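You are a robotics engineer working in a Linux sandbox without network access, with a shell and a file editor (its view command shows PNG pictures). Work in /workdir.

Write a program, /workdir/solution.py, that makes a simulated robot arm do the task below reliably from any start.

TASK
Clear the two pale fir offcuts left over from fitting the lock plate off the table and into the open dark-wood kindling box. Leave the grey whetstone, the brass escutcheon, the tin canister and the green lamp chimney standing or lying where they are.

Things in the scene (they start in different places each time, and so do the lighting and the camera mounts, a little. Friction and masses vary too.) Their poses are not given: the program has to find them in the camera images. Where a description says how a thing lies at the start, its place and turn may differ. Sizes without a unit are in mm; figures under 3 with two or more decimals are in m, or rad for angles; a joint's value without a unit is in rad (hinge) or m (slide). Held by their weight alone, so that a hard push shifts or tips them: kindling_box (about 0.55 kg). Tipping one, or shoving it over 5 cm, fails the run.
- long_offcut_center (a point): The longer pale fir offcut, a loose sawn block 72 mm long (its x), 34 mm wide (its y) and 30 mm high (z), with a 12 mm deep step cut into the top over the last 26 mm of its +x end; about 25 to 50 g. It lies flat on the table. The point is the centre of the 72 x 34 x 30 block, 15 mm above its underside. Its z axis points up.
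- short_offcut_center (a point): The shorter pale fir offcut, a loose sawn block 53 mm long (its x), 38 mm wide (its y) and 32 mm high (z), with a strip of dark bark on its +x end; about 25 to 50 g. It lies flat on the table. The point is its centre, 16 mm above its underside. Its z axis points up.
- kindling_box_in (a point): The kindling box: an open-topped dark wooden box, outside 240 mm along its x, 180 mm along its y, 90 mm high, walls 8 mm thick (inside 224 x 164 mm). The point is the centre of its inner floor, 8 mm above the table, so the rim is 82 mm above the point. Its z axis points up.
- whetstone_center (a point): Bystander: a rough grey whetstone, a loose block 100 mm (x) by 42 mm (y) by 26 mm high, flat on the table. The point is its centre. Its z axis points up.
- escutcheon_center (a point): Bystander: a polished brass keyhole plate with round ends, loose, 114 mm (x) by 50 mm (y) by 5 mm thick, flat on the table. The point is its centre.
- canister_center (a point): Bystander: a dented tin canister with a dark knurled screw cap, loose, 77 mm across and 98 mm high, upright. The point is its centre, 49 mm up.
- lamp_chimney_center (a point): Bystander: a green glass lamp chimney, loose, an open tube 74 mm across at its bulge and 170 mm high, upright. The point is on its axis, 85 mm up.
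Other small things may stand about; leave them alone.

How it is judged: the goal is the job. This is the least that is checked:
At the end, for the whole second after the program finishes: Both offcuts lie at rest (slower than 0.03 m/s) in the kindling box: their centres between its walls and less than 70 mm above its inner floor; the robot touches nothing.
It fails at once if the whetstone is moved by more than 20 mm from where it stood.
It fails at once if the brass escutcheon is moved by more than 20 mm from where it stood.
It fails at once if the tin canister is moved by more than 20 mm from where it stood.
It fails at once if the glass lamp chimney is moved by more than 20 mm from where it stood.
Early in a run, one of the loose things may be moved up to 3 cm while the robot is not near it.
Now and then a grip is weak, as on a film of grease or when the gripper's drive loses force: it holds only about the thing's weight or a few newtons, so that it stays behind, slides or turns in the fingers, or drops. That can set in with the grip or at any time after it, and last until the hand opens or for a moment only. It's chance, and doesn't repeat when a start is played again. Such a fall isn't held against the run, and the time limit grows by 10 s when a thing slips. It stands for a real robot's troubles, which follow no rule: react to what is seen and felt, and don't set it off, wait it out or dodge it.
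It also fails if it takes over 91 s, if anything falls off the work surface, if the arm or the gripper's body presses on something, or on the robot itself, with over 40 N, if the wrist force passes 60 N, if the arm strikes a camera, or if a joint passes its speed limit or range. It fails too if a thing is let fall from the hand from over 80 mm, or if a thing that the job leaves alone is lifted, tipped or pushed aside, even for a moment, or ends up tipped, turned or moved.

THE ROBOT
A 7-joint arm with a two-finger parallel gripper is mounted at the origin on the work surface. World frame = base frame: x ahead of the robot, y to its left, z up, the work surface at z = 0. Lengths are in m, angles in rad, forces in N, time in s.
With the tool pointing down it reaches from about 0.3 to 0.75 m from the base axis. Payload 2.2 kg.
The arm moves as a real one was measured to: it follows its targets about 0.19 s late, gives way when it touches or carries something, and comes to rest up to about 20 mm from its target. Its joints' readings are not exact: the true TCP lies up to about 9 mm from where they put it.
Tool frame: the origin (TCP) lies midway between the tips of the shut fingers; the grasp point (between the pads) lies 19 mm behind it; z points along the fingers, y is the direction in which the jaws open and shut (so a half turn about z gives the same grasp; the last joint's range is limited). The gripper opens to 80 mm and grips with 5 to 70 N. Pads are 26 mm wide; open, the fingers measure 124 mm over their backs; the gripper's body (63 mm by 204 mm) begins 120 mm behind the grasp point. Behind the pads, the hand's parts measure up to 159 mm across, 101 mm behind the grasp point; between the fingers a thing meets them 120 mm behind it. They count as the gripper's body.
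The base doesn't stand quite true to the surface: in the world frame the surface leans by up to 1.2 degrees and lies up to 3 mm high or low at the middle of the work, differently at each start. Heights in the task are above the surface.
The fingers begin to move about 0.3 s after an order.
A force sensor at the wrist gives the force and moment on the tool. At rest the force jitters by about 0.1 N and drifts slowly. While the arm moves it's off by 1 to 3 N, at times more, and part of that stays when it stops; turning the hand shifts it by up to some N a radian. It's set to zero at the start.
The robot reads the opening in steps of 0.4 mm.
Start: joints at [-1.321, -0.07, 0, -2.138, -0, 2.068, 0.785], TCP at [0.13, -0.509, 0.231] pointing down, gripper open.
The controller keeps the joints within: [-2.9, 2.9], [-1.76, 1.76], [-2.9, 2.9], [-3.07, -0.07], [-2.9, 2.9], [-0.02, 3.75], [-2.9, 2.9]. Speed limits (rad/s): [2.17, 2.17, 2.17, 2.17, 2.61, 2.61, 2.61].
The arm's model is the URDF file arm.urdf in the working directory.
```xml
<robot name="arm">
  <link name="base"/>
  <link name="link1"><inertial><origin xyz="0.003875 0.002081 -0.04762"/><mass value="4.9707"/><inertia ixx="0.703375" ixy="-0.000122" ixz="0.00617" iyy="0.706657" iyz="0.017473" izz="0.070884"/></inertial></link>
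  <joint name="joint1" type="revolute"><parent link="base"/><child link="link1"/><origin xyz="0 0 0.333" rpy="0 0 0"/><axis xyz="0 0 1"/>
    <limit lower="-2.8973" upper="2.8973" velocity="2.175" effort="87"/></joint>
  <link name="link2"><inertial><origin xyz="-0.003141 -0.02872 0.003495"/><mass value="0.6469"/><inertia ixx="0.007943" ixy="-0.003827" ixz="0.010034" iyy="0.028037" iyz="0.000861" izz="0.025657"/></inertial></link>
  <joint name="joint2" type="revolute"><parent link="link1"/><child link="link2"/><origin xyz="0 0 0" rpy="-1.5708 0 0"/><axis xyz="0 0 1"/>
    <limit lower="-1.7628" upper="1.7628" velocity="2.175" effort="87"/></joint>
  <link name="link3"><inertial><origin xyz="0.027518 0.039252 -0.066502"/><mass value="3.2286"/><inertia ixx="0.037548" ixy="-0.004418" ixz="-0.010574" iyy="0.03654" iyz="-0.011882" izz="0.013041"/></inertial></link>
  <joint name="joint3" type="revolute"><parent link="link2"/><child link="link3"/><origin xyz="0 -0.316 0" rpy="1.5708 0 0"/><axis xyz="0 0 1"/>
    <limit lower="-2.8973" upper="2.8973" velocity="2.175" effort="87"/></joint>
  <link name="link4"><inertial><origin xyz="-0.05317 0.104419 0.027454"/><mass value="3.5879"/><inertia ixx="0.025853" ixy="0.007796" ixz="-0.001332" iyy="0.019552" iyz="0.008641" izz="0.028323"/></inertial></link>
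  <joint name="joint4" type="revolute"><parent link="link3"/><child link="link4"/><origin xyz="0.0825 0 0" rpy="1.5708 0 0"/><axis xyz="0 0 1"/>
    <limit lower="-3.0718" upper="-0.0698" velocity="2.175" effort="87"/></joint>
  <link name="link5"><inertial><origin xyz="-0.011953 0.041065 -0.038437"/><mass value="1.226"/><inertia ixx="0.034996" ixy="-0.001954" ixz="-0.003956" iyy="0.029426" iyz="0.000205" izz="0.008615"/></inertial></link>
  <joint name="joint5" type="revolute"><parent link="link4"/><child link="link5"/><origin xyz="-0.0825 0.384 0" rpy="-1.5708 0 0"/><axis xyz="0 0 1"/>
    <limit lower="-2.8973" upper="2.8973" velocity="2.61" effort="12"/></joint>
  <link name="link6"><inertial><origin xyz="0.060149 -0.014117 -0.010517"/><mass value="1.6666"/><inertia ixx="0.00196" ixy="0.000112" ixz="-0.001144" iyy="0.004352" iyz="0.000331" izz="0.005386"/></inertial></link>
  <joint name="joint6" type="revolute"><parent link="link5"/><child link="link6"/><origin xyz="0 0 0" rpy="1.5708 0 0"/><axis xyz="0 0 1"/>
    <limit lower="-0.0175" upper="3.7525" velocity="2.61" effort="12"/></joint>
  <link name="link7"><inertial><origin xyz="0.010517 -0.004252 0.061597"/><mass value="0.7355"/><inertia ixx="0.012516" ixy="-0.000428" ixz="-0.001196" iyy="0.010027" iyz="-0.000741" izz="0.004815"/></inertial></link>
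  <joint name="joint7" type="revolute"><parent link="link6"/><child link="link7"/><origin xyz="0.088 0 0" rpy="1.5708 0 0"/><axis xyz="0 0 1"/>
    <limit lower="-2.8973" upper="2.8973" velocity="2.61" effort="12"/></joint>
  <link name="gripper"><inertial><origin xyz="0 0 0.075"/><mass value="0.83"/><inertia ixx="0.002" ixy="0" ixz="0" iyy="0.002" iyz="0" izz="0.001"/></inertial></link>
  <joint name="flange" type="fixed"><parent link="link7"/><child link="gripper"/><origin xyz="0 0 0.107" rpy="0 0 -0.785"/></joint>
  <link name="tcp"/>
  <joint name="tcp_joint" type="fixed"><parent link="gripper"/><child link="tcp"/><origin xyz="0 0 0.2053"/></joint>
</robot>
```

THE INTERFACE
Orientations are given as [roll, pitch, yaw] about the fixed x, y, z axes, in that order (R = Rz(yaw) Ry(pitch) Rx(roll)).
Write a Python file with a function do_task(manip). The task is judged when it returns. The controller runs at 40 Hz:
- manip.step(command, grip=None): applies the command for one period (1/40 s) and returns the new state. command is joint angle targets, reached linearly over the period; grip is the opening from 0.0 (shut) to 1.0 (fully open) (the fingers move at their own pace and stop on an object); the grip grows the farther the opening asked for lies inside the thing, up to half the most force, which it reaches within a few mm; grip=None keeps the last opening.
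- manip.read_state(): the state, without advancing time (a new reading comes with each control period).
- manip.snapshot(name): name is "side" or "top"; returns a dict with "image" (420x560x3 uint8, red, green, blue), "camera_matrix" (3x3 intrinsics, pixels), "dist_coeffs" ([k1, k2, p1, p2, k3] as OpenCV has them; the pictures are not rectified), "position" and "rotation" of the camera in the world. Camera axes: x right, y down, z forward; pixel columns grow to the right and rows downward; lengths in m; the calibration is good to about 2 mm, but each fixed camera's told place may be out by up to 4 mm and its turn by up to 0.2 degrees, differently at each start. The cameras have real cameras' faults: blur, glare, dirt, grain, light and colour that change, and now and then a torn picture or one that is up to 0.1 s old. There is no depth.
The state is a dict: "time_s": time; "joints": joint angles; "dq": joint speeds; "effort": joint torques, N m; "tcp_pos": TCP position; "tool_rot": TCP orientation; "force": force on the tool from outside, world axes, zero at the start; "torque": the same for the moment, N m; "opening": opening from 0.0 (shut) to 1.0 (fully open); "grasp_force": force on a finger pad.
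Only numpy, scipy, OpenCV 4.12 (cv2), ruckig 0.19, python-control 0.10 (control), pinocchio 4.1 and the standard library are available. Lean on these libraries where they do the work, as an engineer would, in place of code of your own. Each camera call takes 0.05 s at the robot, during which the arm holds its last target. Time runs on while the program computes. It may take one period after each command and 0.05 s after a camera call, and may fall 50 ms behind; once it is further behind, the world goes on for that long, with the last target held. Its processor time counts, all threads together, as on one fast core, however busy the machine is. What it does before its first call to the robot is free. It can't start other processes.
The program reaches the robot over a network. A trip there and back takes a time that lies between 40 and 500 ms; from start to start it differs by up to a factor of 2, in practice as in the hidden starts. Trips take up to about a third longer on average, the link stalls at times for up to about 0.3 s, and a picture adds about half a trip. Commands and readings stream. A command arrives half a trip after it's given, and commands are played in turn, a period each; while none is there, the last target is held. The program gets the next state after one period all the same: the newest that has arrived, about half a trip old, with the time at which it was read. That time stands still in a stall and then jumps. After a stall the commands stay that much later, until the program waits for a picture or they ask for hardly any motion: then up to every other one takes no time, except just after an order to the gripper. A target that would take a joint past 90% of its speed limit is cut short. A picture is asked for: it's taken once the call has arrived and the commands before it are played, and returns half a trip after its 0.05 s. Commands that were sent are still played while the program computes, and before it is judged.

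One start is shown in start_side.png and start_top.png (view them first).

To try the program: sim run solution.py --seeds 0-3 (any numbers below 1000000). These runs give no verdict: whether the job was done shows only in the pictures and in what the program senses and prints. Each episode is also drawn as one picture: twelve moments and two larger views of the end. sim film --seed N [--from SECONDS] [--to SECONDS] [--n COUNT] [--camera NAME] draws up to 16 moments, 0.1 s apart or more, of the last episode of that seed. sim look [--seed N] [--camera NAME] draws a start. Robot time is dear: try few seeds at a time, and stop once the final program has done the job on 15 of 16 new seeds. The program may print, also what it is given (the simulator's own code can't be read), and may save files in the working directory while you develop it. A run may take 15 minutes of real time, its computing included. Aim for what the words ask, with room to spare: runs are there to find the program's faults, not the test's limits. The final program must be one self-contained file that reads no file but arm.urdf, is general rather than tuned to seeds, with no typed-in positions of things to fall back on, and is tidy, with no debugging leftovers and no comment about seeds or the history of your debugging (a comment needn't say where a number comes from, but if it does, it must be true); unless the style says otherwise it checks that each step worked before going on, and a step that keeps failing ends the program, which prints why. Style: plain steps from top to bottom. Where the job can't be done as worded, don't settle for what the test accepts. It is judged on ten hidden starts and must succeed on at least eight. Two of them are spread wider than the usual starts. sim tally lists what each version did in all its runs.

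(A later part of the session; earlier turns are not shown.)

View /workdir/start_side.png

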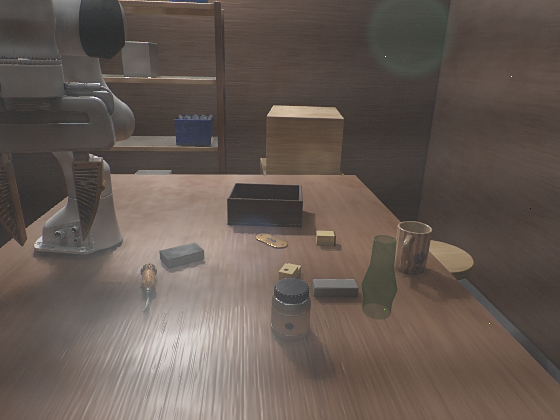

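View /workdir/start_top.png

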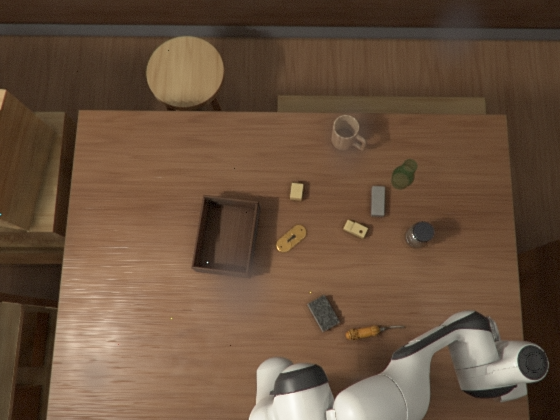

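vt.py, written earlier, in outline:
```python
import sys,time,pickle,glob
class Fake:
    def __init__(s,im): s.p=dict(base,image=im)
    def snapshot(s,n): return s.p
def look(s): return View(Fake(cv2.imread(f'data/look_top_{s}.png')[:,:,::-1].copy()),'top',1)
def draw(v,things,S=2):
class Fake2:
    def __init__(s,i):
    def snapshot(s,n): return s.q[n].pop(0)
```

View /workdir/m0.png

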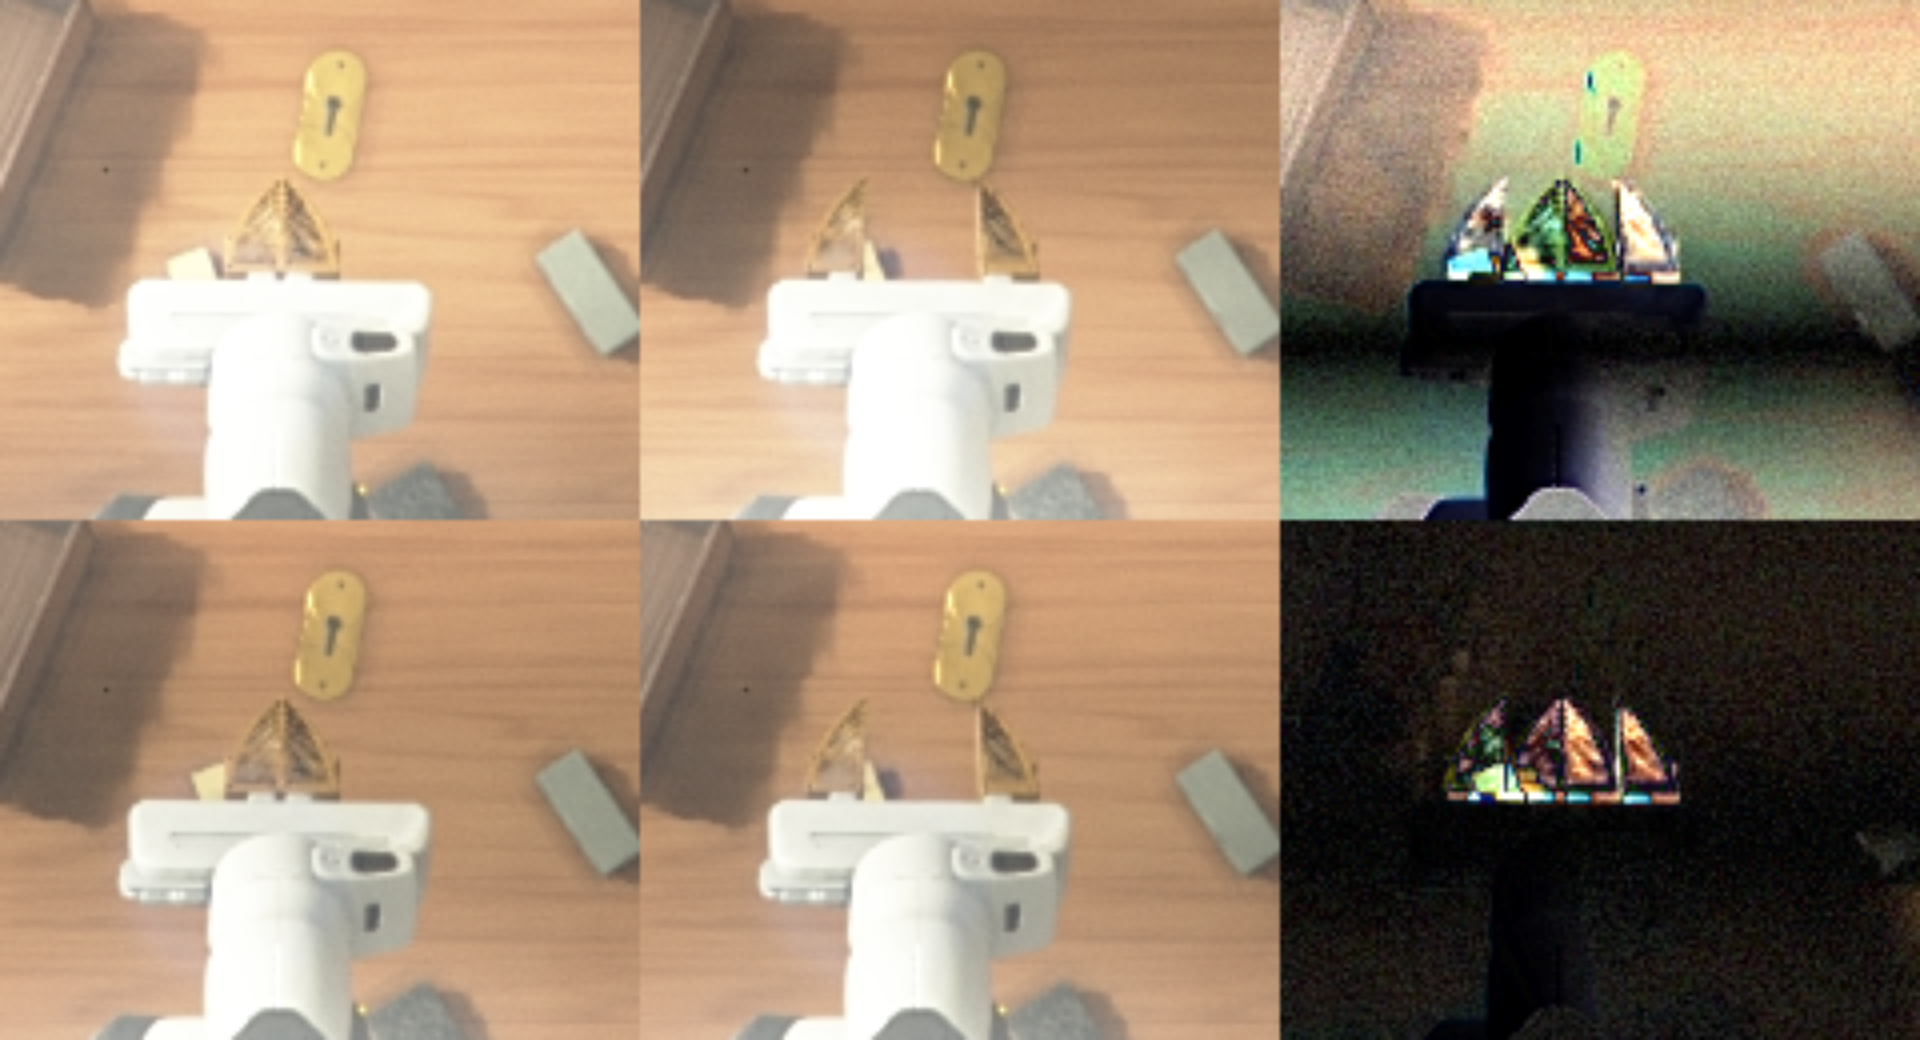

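```bash
cd /workdir; cat > a7.py <<'E'
import pickle,numpy as np,pinocchio as pin
np.set_printoptions(linewidth=220,suppress=True)
M=pin.buildModelFromUrdf('arm.urdf');D=M.createData()
for f in ('probe','run_0'):
    log=pickle.load(open(f'data/{f}.pkl','rb'))[0]
    C=np.array([l[0] for l in log]);Q=np.array([l[2]['joints'] for l in log]);V=np.array([l[2]['dq'] for l in log]);T=[l[2]['time_s'] for l in log]
    last=-99;ref=Q[0];dirn=np.zeros(7)
    for i in range(20,len(log)-1):
        if abs(C[i-16:i+1]-C[i]).max()<1e-6 and abs(V[i]).max()<.02 and abs(C[i+1]-C[i]).max()>1e-6:
            out=[]
            for j in range(7):
                k=i
                while k>0 and abs(Q[k,j]-Q[i,j])<.003:k-=1
                v=abs(V[max(k-25,0):k+1,j]).max()
                out.append(f"{(Q[i,j]-C[i,j])*1e3:4.0f}{'+' if Q[i,j]>Q[k,j] else '-'}{'F' if v>.25 else 's'}")
            g=pin.computeGeneralizedGravity(M,D,Q[i])
            print(f'{T[i]:5.1f}',' '.join(out),g[[1,3,5]].round(0),(log[i][2]['effort']-g).round(1),log[i][2]['force'][2].round())
E
python a7.py
cat > a8.py <<'E'
from vt import *
log,pics,ev=pickle.load(open('data/run_0.pkl','rb')); pp=pickle.load(open('data/probe.pkl','rb'))[1]
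class F:
    def __init__(s,L): s.L=list(L)
    def snapshot(s,n): return s.L.pop(0)
T=[]
for a,b,st in [([p[1] for p in pics[0:2]],[p[1] for p in pics[2:4]],pics[3][2]),([p[1] for p in pics[4:6]],[p[1] for p in pics[6:8]],pics[7][2]),([pp[4][2]],[pp[2][2]],pp[2][3])]:
    A=View(F(a),'top',len(a));B=View(F(b),'top',len(b)); o,s=finger_offset(A,B,st); print(o,s)
    row=[]
    for V,op in ((A,0),(B,.04)):
        im=draw(V,[],8); R=Rotation.from_euler('xyz',st['tool_rot'])
        for off,c in ((0*o,(0,255,0)),(o,(0,0,255))):
            P=[(.013,sg*(op+k*np.interp(d,FINGER_DEPTHS,FINGER_THICKNESS)),-d) for sg in(1,-1) for k in (0,1) for d in np.arange(0,.121,.02)]
            for u in V.pixels(st['tcp_pos']+off+R.apply(P)): cv2.circle(im,tuple(np.round((u+.5)*8-.5).astype(int)),2,c,-1)
        row.append(cv2.getRectSubPix(im,(600,350),tuple(map(float,8*V.pixels(st['tcp_pos'])+[0,100]))))
    T.append(np.vstack(row))
cv2.imwrite('m0.png',np.hstack(T))
E
python a8.py
```

View /workdir/m0.png

```text
  5.8  -16+F   27-F   11-s   13-F  -26+s  -27+F   30-s [-8. 22.  3.] [ 0.5 -2.4 -0.8  1.2  0.9  1.6 -0.4] -1.0
 10.6    7+F   -4+F    1-s  -25+F   12-F   24-F   17-F [-23.  22.   2.] [-1.  -1.  -0.8  2.3 -0.7 -0.2 -0.3] -0.0
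 13.2   -9+F   30-s    6+s   18-s   12-F  -21+s  -19+F [-18.  22.   2.] [ 0.2 -2.6 -0.4  0.6 -0.5  1.   0.4] 0.0
 15.3   -9+F   12+F    6+s    8-s   12-F  -22+F  -19+F [-24.  16.   2.] [ 0.4 -1.4 -0.3  0.5 -0.5  1.   0.3] -0.0
 18.8   -9+F  -44+s    6+s   -2-s   12-F  -56+s  -19+F [-24.  15.   2.] [ 0.3  3.1 -0.3 -1.2 -0.4  1.2  0.3] 13.0
 10.8  -12+F   28-F   12+s   14-F    0-s  -26+F    4+s [-10.  20.   3.] [ 0.6 -2.7 -0.5  1.  -0.   1.7  0. ] 0.0
 17.9    7-F   -2+F  -10-s  -13+s    1+s  -11+F    8-F [-25.  21.   2.] [ 0.3 -1.3  1.1  2.  -0.2  0.9 -0.2] 0.0
 18.5    5-F    8+F   -9+s   -9+s    2-s   -3+F   -1-F [-25.  21.   2.] [ 0.3 -2.   0.8  1.9 -0.1  0.7  0. ] 0.0
 20.2    5-F   12+F   -9+s    2-s    2-s  -15+F   -2-F [-28.  18.   2.] [ 0.4 -1.9  1.   1.2 -0.2  1.   0.1] 0.0
 20.8    3-F   22-s   -9+s    4+s    3-s  -10+s  -11-F [-28.  18.   2.] [ 0.6 -2.5  1.2  1.2 -0.1  0.9  0.2] 0.0
 21.4    1-F   23-s   -8+s    5+s    3-s   -6+s  -19-F [-28.  18.   2.] [ 0.7 -2.6  1.1  1.4 -0.   0.8  0.4] 0.0
 26.7    1-F   27-s   -7+s    6+s    4-s   19-s  -13+s [-30.  17.   2.] [ 0.8 -2.5  1.2  0.7 -0.2 -0.2  0.2] 0.0
 29.8    0+F   -9+F    0+s  -34+F    1-s   26-F   -9+s [-45.  23.   2.] [ 0.2 -1.7  0.1  2.3  0.  -0.2  0.3] -0.0
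 30.5    0-s   -7+s   -0-s  -34+s    1-s   20-F   16-s [-46.  23.   2.] [ 0.6 -2.5  0.4  2.8 -0.2  0.1 -0.4] -0.0
 31.0    3-s   -9+s    0-s  -31+s    1+s   15-F   21-s [-46.  23.   2.] [-0.2 -1.8 -0.1  2.5 -0.2  0.2 -0.4] -0.0
 32.4    3-s   16+F    0-s    6-s    0-s  -15+F   18-s [-48.  21.   2.] [-0.1 -3.5 -0.1  1.8 -0.2  1.1 -0.4] -0.0
 34.9    3-s   22-s    0-s    8-s    0-s   11+s   18-s [-48.  21.   2.] [-0.1 -3.8 -0.1  1.6 -0.1  0.1 -0.4] -0.0
 44.6    5-F  -10+F   -6+s  -26+F    9-s   -7+s   16-F [-44.  23.   2.] [ 0.2 -1.9  0.6  2.5 -0.6  1.  -0.4] 0.0
 45.2    2+s   -4+s   -4+s  -19+F    7-s    2+s  -10-F [-44.  23.   2.] [-0.1 -2.3  0.2  2.3 -0.3  0.6  0.3] -0.0
 45.7   -1+s    1+s   -4+s  -13+F    6-s   12+s  -17+s [-44.  23.   2.] [ 0.6 -1.9  0.6  1.5 -0.2 -0.   0.4] -0.0
 46.2   -2+s    6+s   -3+s   -6+F    4-s   14-s  -17+s [-44.  23.   2.] [ 0.6 -2.1  0.6  1.2 -0.1 -0.1  0.3] 0.0
 48.4    6-s   13+s   -3+s    7-s   21-s  -18+F  -18+s [-47.  21.   2.] [-0.8 -2.9 -0.5  1.4 -0.9  1.   0.4] 0.0
 49.0    7-s   18-s   -2+s    6-s   17-s  -15+s    9+s [-47.  21.   2.] [-0.5 -3.5 -0.3  1.8 -0.9  1.  -0.2] 0.0
 49.5    7-s   18-s   -2+s    6+s   13-s  -13+s   18-s [-47.  21.   2.] [-0.8 -3.7 -0.5  1.9 -0.8  1.  -0.4] 0.0
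 66.1   10-F   31-s   -6+s   24-s   17-F  -21+F   13-F [-37.  23.   2.] [ 0.  -4.1  0.7  0.9 -1.   1.1 -0.4] 0.0
 66.7   12-F   20-s   -9+s   16-s   17-F  -23+s  -10-F [-37.  22.   2.] [-0.2 -3.3  0.7  1.2 -0.8  1.1  0.2] -0.0
 67.2   14-F   10-s  -12+s    8-s   18-F  -24+s  -19+s [-37.  22.   2.] [-0.3 -2.1  0.8  1.  -0.7  1.1  0.4] 0.0
 69.4   16-s   -3+F  -12+s  -14+s   26-F  -15+F  -18+F [-41.  19.   2.] [-0.7 -1.9  0.6  2.  -0.9  0.9  0.3] -0.0
 69.9   19-s   -2+F  -14+s  -16+s   22-s   -9+F    2+F [-41.  19.   2.] [-0.8 -1.9  0.6  1.9 -0.9  0.6 -0. ] 0.0
 70.3   20-s   -0+F  -17+s  -16+s   18-s   -3+F   18-s [-41.  19.   2.] [-0.9 -2.   0.7  2.  -0.9  0.4 -0.4] -0.0
 70.8   20-s    1+F  -19+s  -16+s   13-s    3+F   20-s [-41.  19.   2.] [-0.8 -2.1  0.8  2.1 -0.7  0.2 -0.4] 0.0
 75.7   12-s   28-s  -14+s   15+s  -22+s   14+s   34-s [-43.  18.   2.] [-0.4 -3.6  0.8  0.8  0.8 -0.2 -0.4] -0.0
 80.1   -2+F   33-F    2+s   30-F  -26+F  -22+F    9+F [-40.  23.   2.] [ 0.1 -4.   0.   1.   1.4  0.9 -0. ] 0.0
 80.7   -3+F   35-F    1-s   31-s  -25+s  -22+s   -4+F [-40.  23.   2.] [ 0.6 -4.5  0.5  1.2  1.3  0.8  0.2] -0.0
 82.5   -6+s    1+F    1-s  -16-s  -28+s  -12+F   21-F [-44.  20.   2.] [ 1.2 -3.2  0.9  2.8  1.1  0.8 -0.3] -1.0
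 84.9   -2+s   24-s    1-s    5+s   17-s   17+s  -27-s [-44.  20.   2.] [ 1.  -3.7  0.8  1.5 -0.5 -0.4  0.4] 0.0
[ 0.02 -0.02  0.  ] 0.19074720602051742
[-0.018  0.001  0.   ] 0.564702712499523
[-0.007  0.001  0.   ] 0.7580051025946484
```

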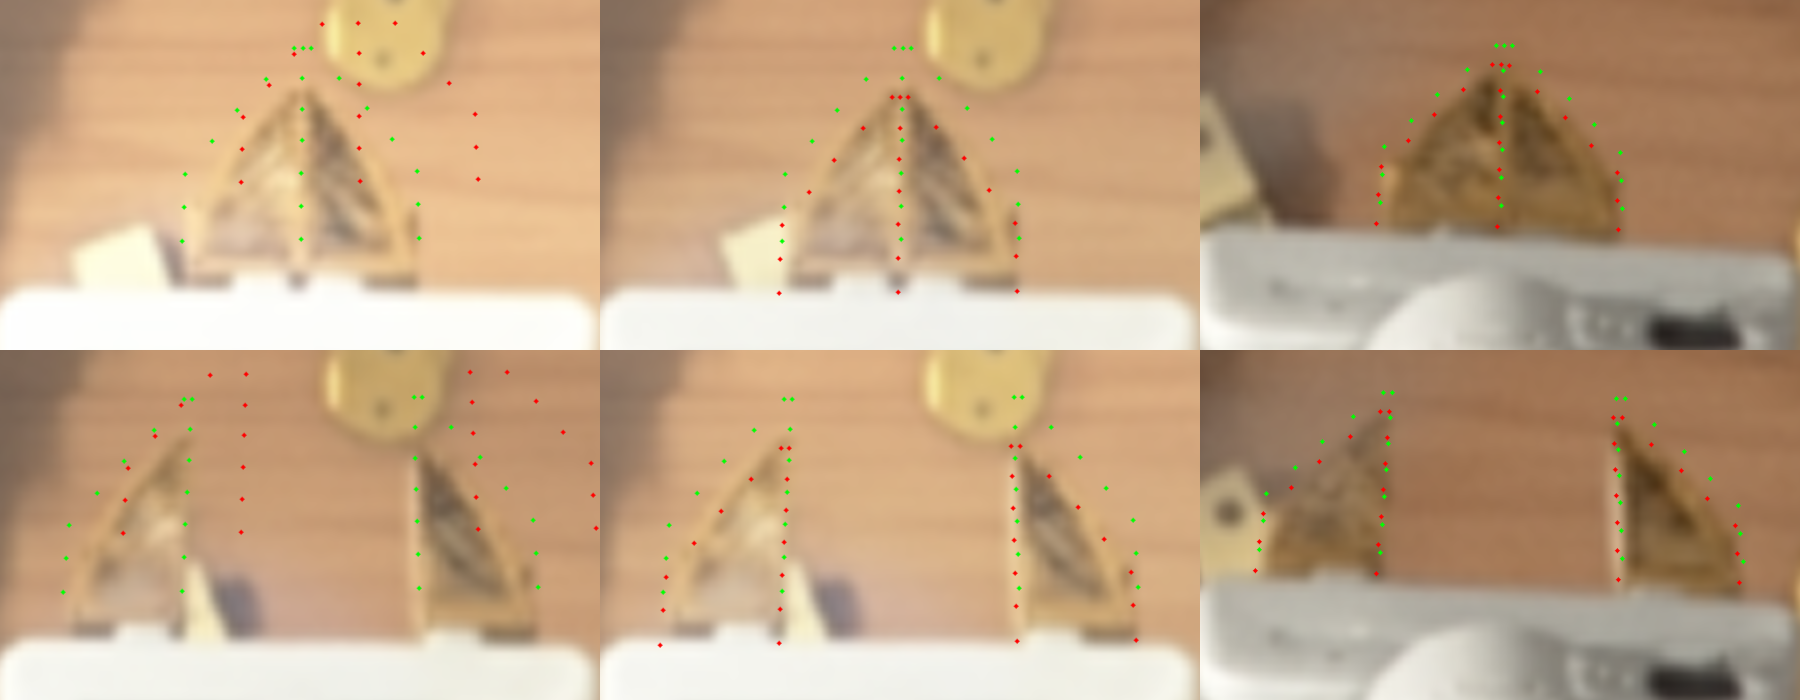

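```bash
cd /workdir; cat > a9.py <<'E'
import pickle,sys,glob,numpy as np,pinocchio as pin
from scipy.optimize import least_squares
np.set_printoptions(linewidth=220,suppress=True,precision=2)
M=pin.buildModelFromUrdf('arm.urdf');D=M.createData();F=M.getFrameId('tcp')
R=[]
for fi,f in enumerate(['data/probe.pkl']+sorted(glob.glob('data/run_*.pkl'))):
    log=pickle.load(open(f,'rb'))[0]
    C=np.array([l[0] for l in log]);Q=np.array([l[2]['joints'] for l in log]);V=np.array([l[2]['dq'] for l in log])
    for i in range(20,len(log)-1):
        if abs(C[i-16:i+1]-C[i]).max()<1e-6 and abs(V[i]).max()<.02 and abs(C[i+1]-C[i]).max()>1e-6 and abs(log[i][2]['force'][2])<2:
            d=[]
            for j in range(7):
                k=i
                while k>0 and abs(Q[k,j]-Q[i,j])<.002:k-=1
                d.append(np.sign(Q[i,j]-Q[k,j])*(k>0))
            g=pin.computeGeneralizedGravity(M,D,Q[i]).copy()
            R.append((Q[i],C[i]-Q[i],np.array(d),g,np.mean([l[2]['effort'] for l in log[i-3:i+1]],axis=0)-g,pin.computeFrameJacobian(M,D,Q[i],F,pin.LOCAL_WORLD_ALIGNED).copy(),pin.updateFramePlacement(M,D,F).rotation[:,2].copy(),fi))
print(len(R))
def K(p,r):
    J=r[5].copy(); J[:3]-=p[9]*np.cross(J[3:].T,r[6]).T
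    return np.diag(p[:7])+J.T@np.diag([p[7]]*3+[p[8]]*3)@J
res=least_squares(lambda p:np.concatenate([K(p,r)@r[1]+p[10:17]+p[17]*r[3]-r[4] for r in R]),np.r_[40,30,50,25,35,25,10,750,15,.2,np.zeros(8)],loss='soft_l1',f_scale=.2)
print(res.x,res.fun.reshape(-1,7).std(0)); p=res.x
T=np.array([K(p,r)@r[1] for r in R]); Dn=np.array([r[2] for r in R]); G=np.array([r[3] for r in R])
for j in range(7):
    A=np.c_[np.ones(len(R)),Dn[:,j],G[:,j]]; x=np.linalg.lstsq(A,T[:,j],rcond=None)[0]; print(j+1,x.round(3),(A@x-T[:,j]).std().round(2),np.percentile(T[:,j],[3,50,97]))
E
python a9.py
```

```text
35
[ 40.53  32.65  50.47  24.59  35.82  25.6   10.7  349.99  12.72   0.18   0.19   0.13   0.13  -0.24  -0.02  -0.03   0.05   0.01] [0.21 0.21 0.19 0.18 0.02 0.05 0.03]
1 [-0.03  0.32  0.  ] 0.46 [-0.97  0.05  0.66]
2 [-1.22  0.71  0.03] 0.46 [-3.63 -2.37 -1.11]
3 [0.14 0.16 0.09] 0.49 [-0.58  0.5   0.88]
4 [0.67 0.36 0.04] 0.53 [0.71 1.59 2.77]
5 [ 0.14  0.78 -0.09] 0.26 [-0.94 -0.18  1.29]
6 [-1.21  0.5   0.67] 0.34 [-0.24  0.86  1.48]
7 [0.   0.22 7.6 ] 0.22 [-0.45 -0.04  0.34]
```

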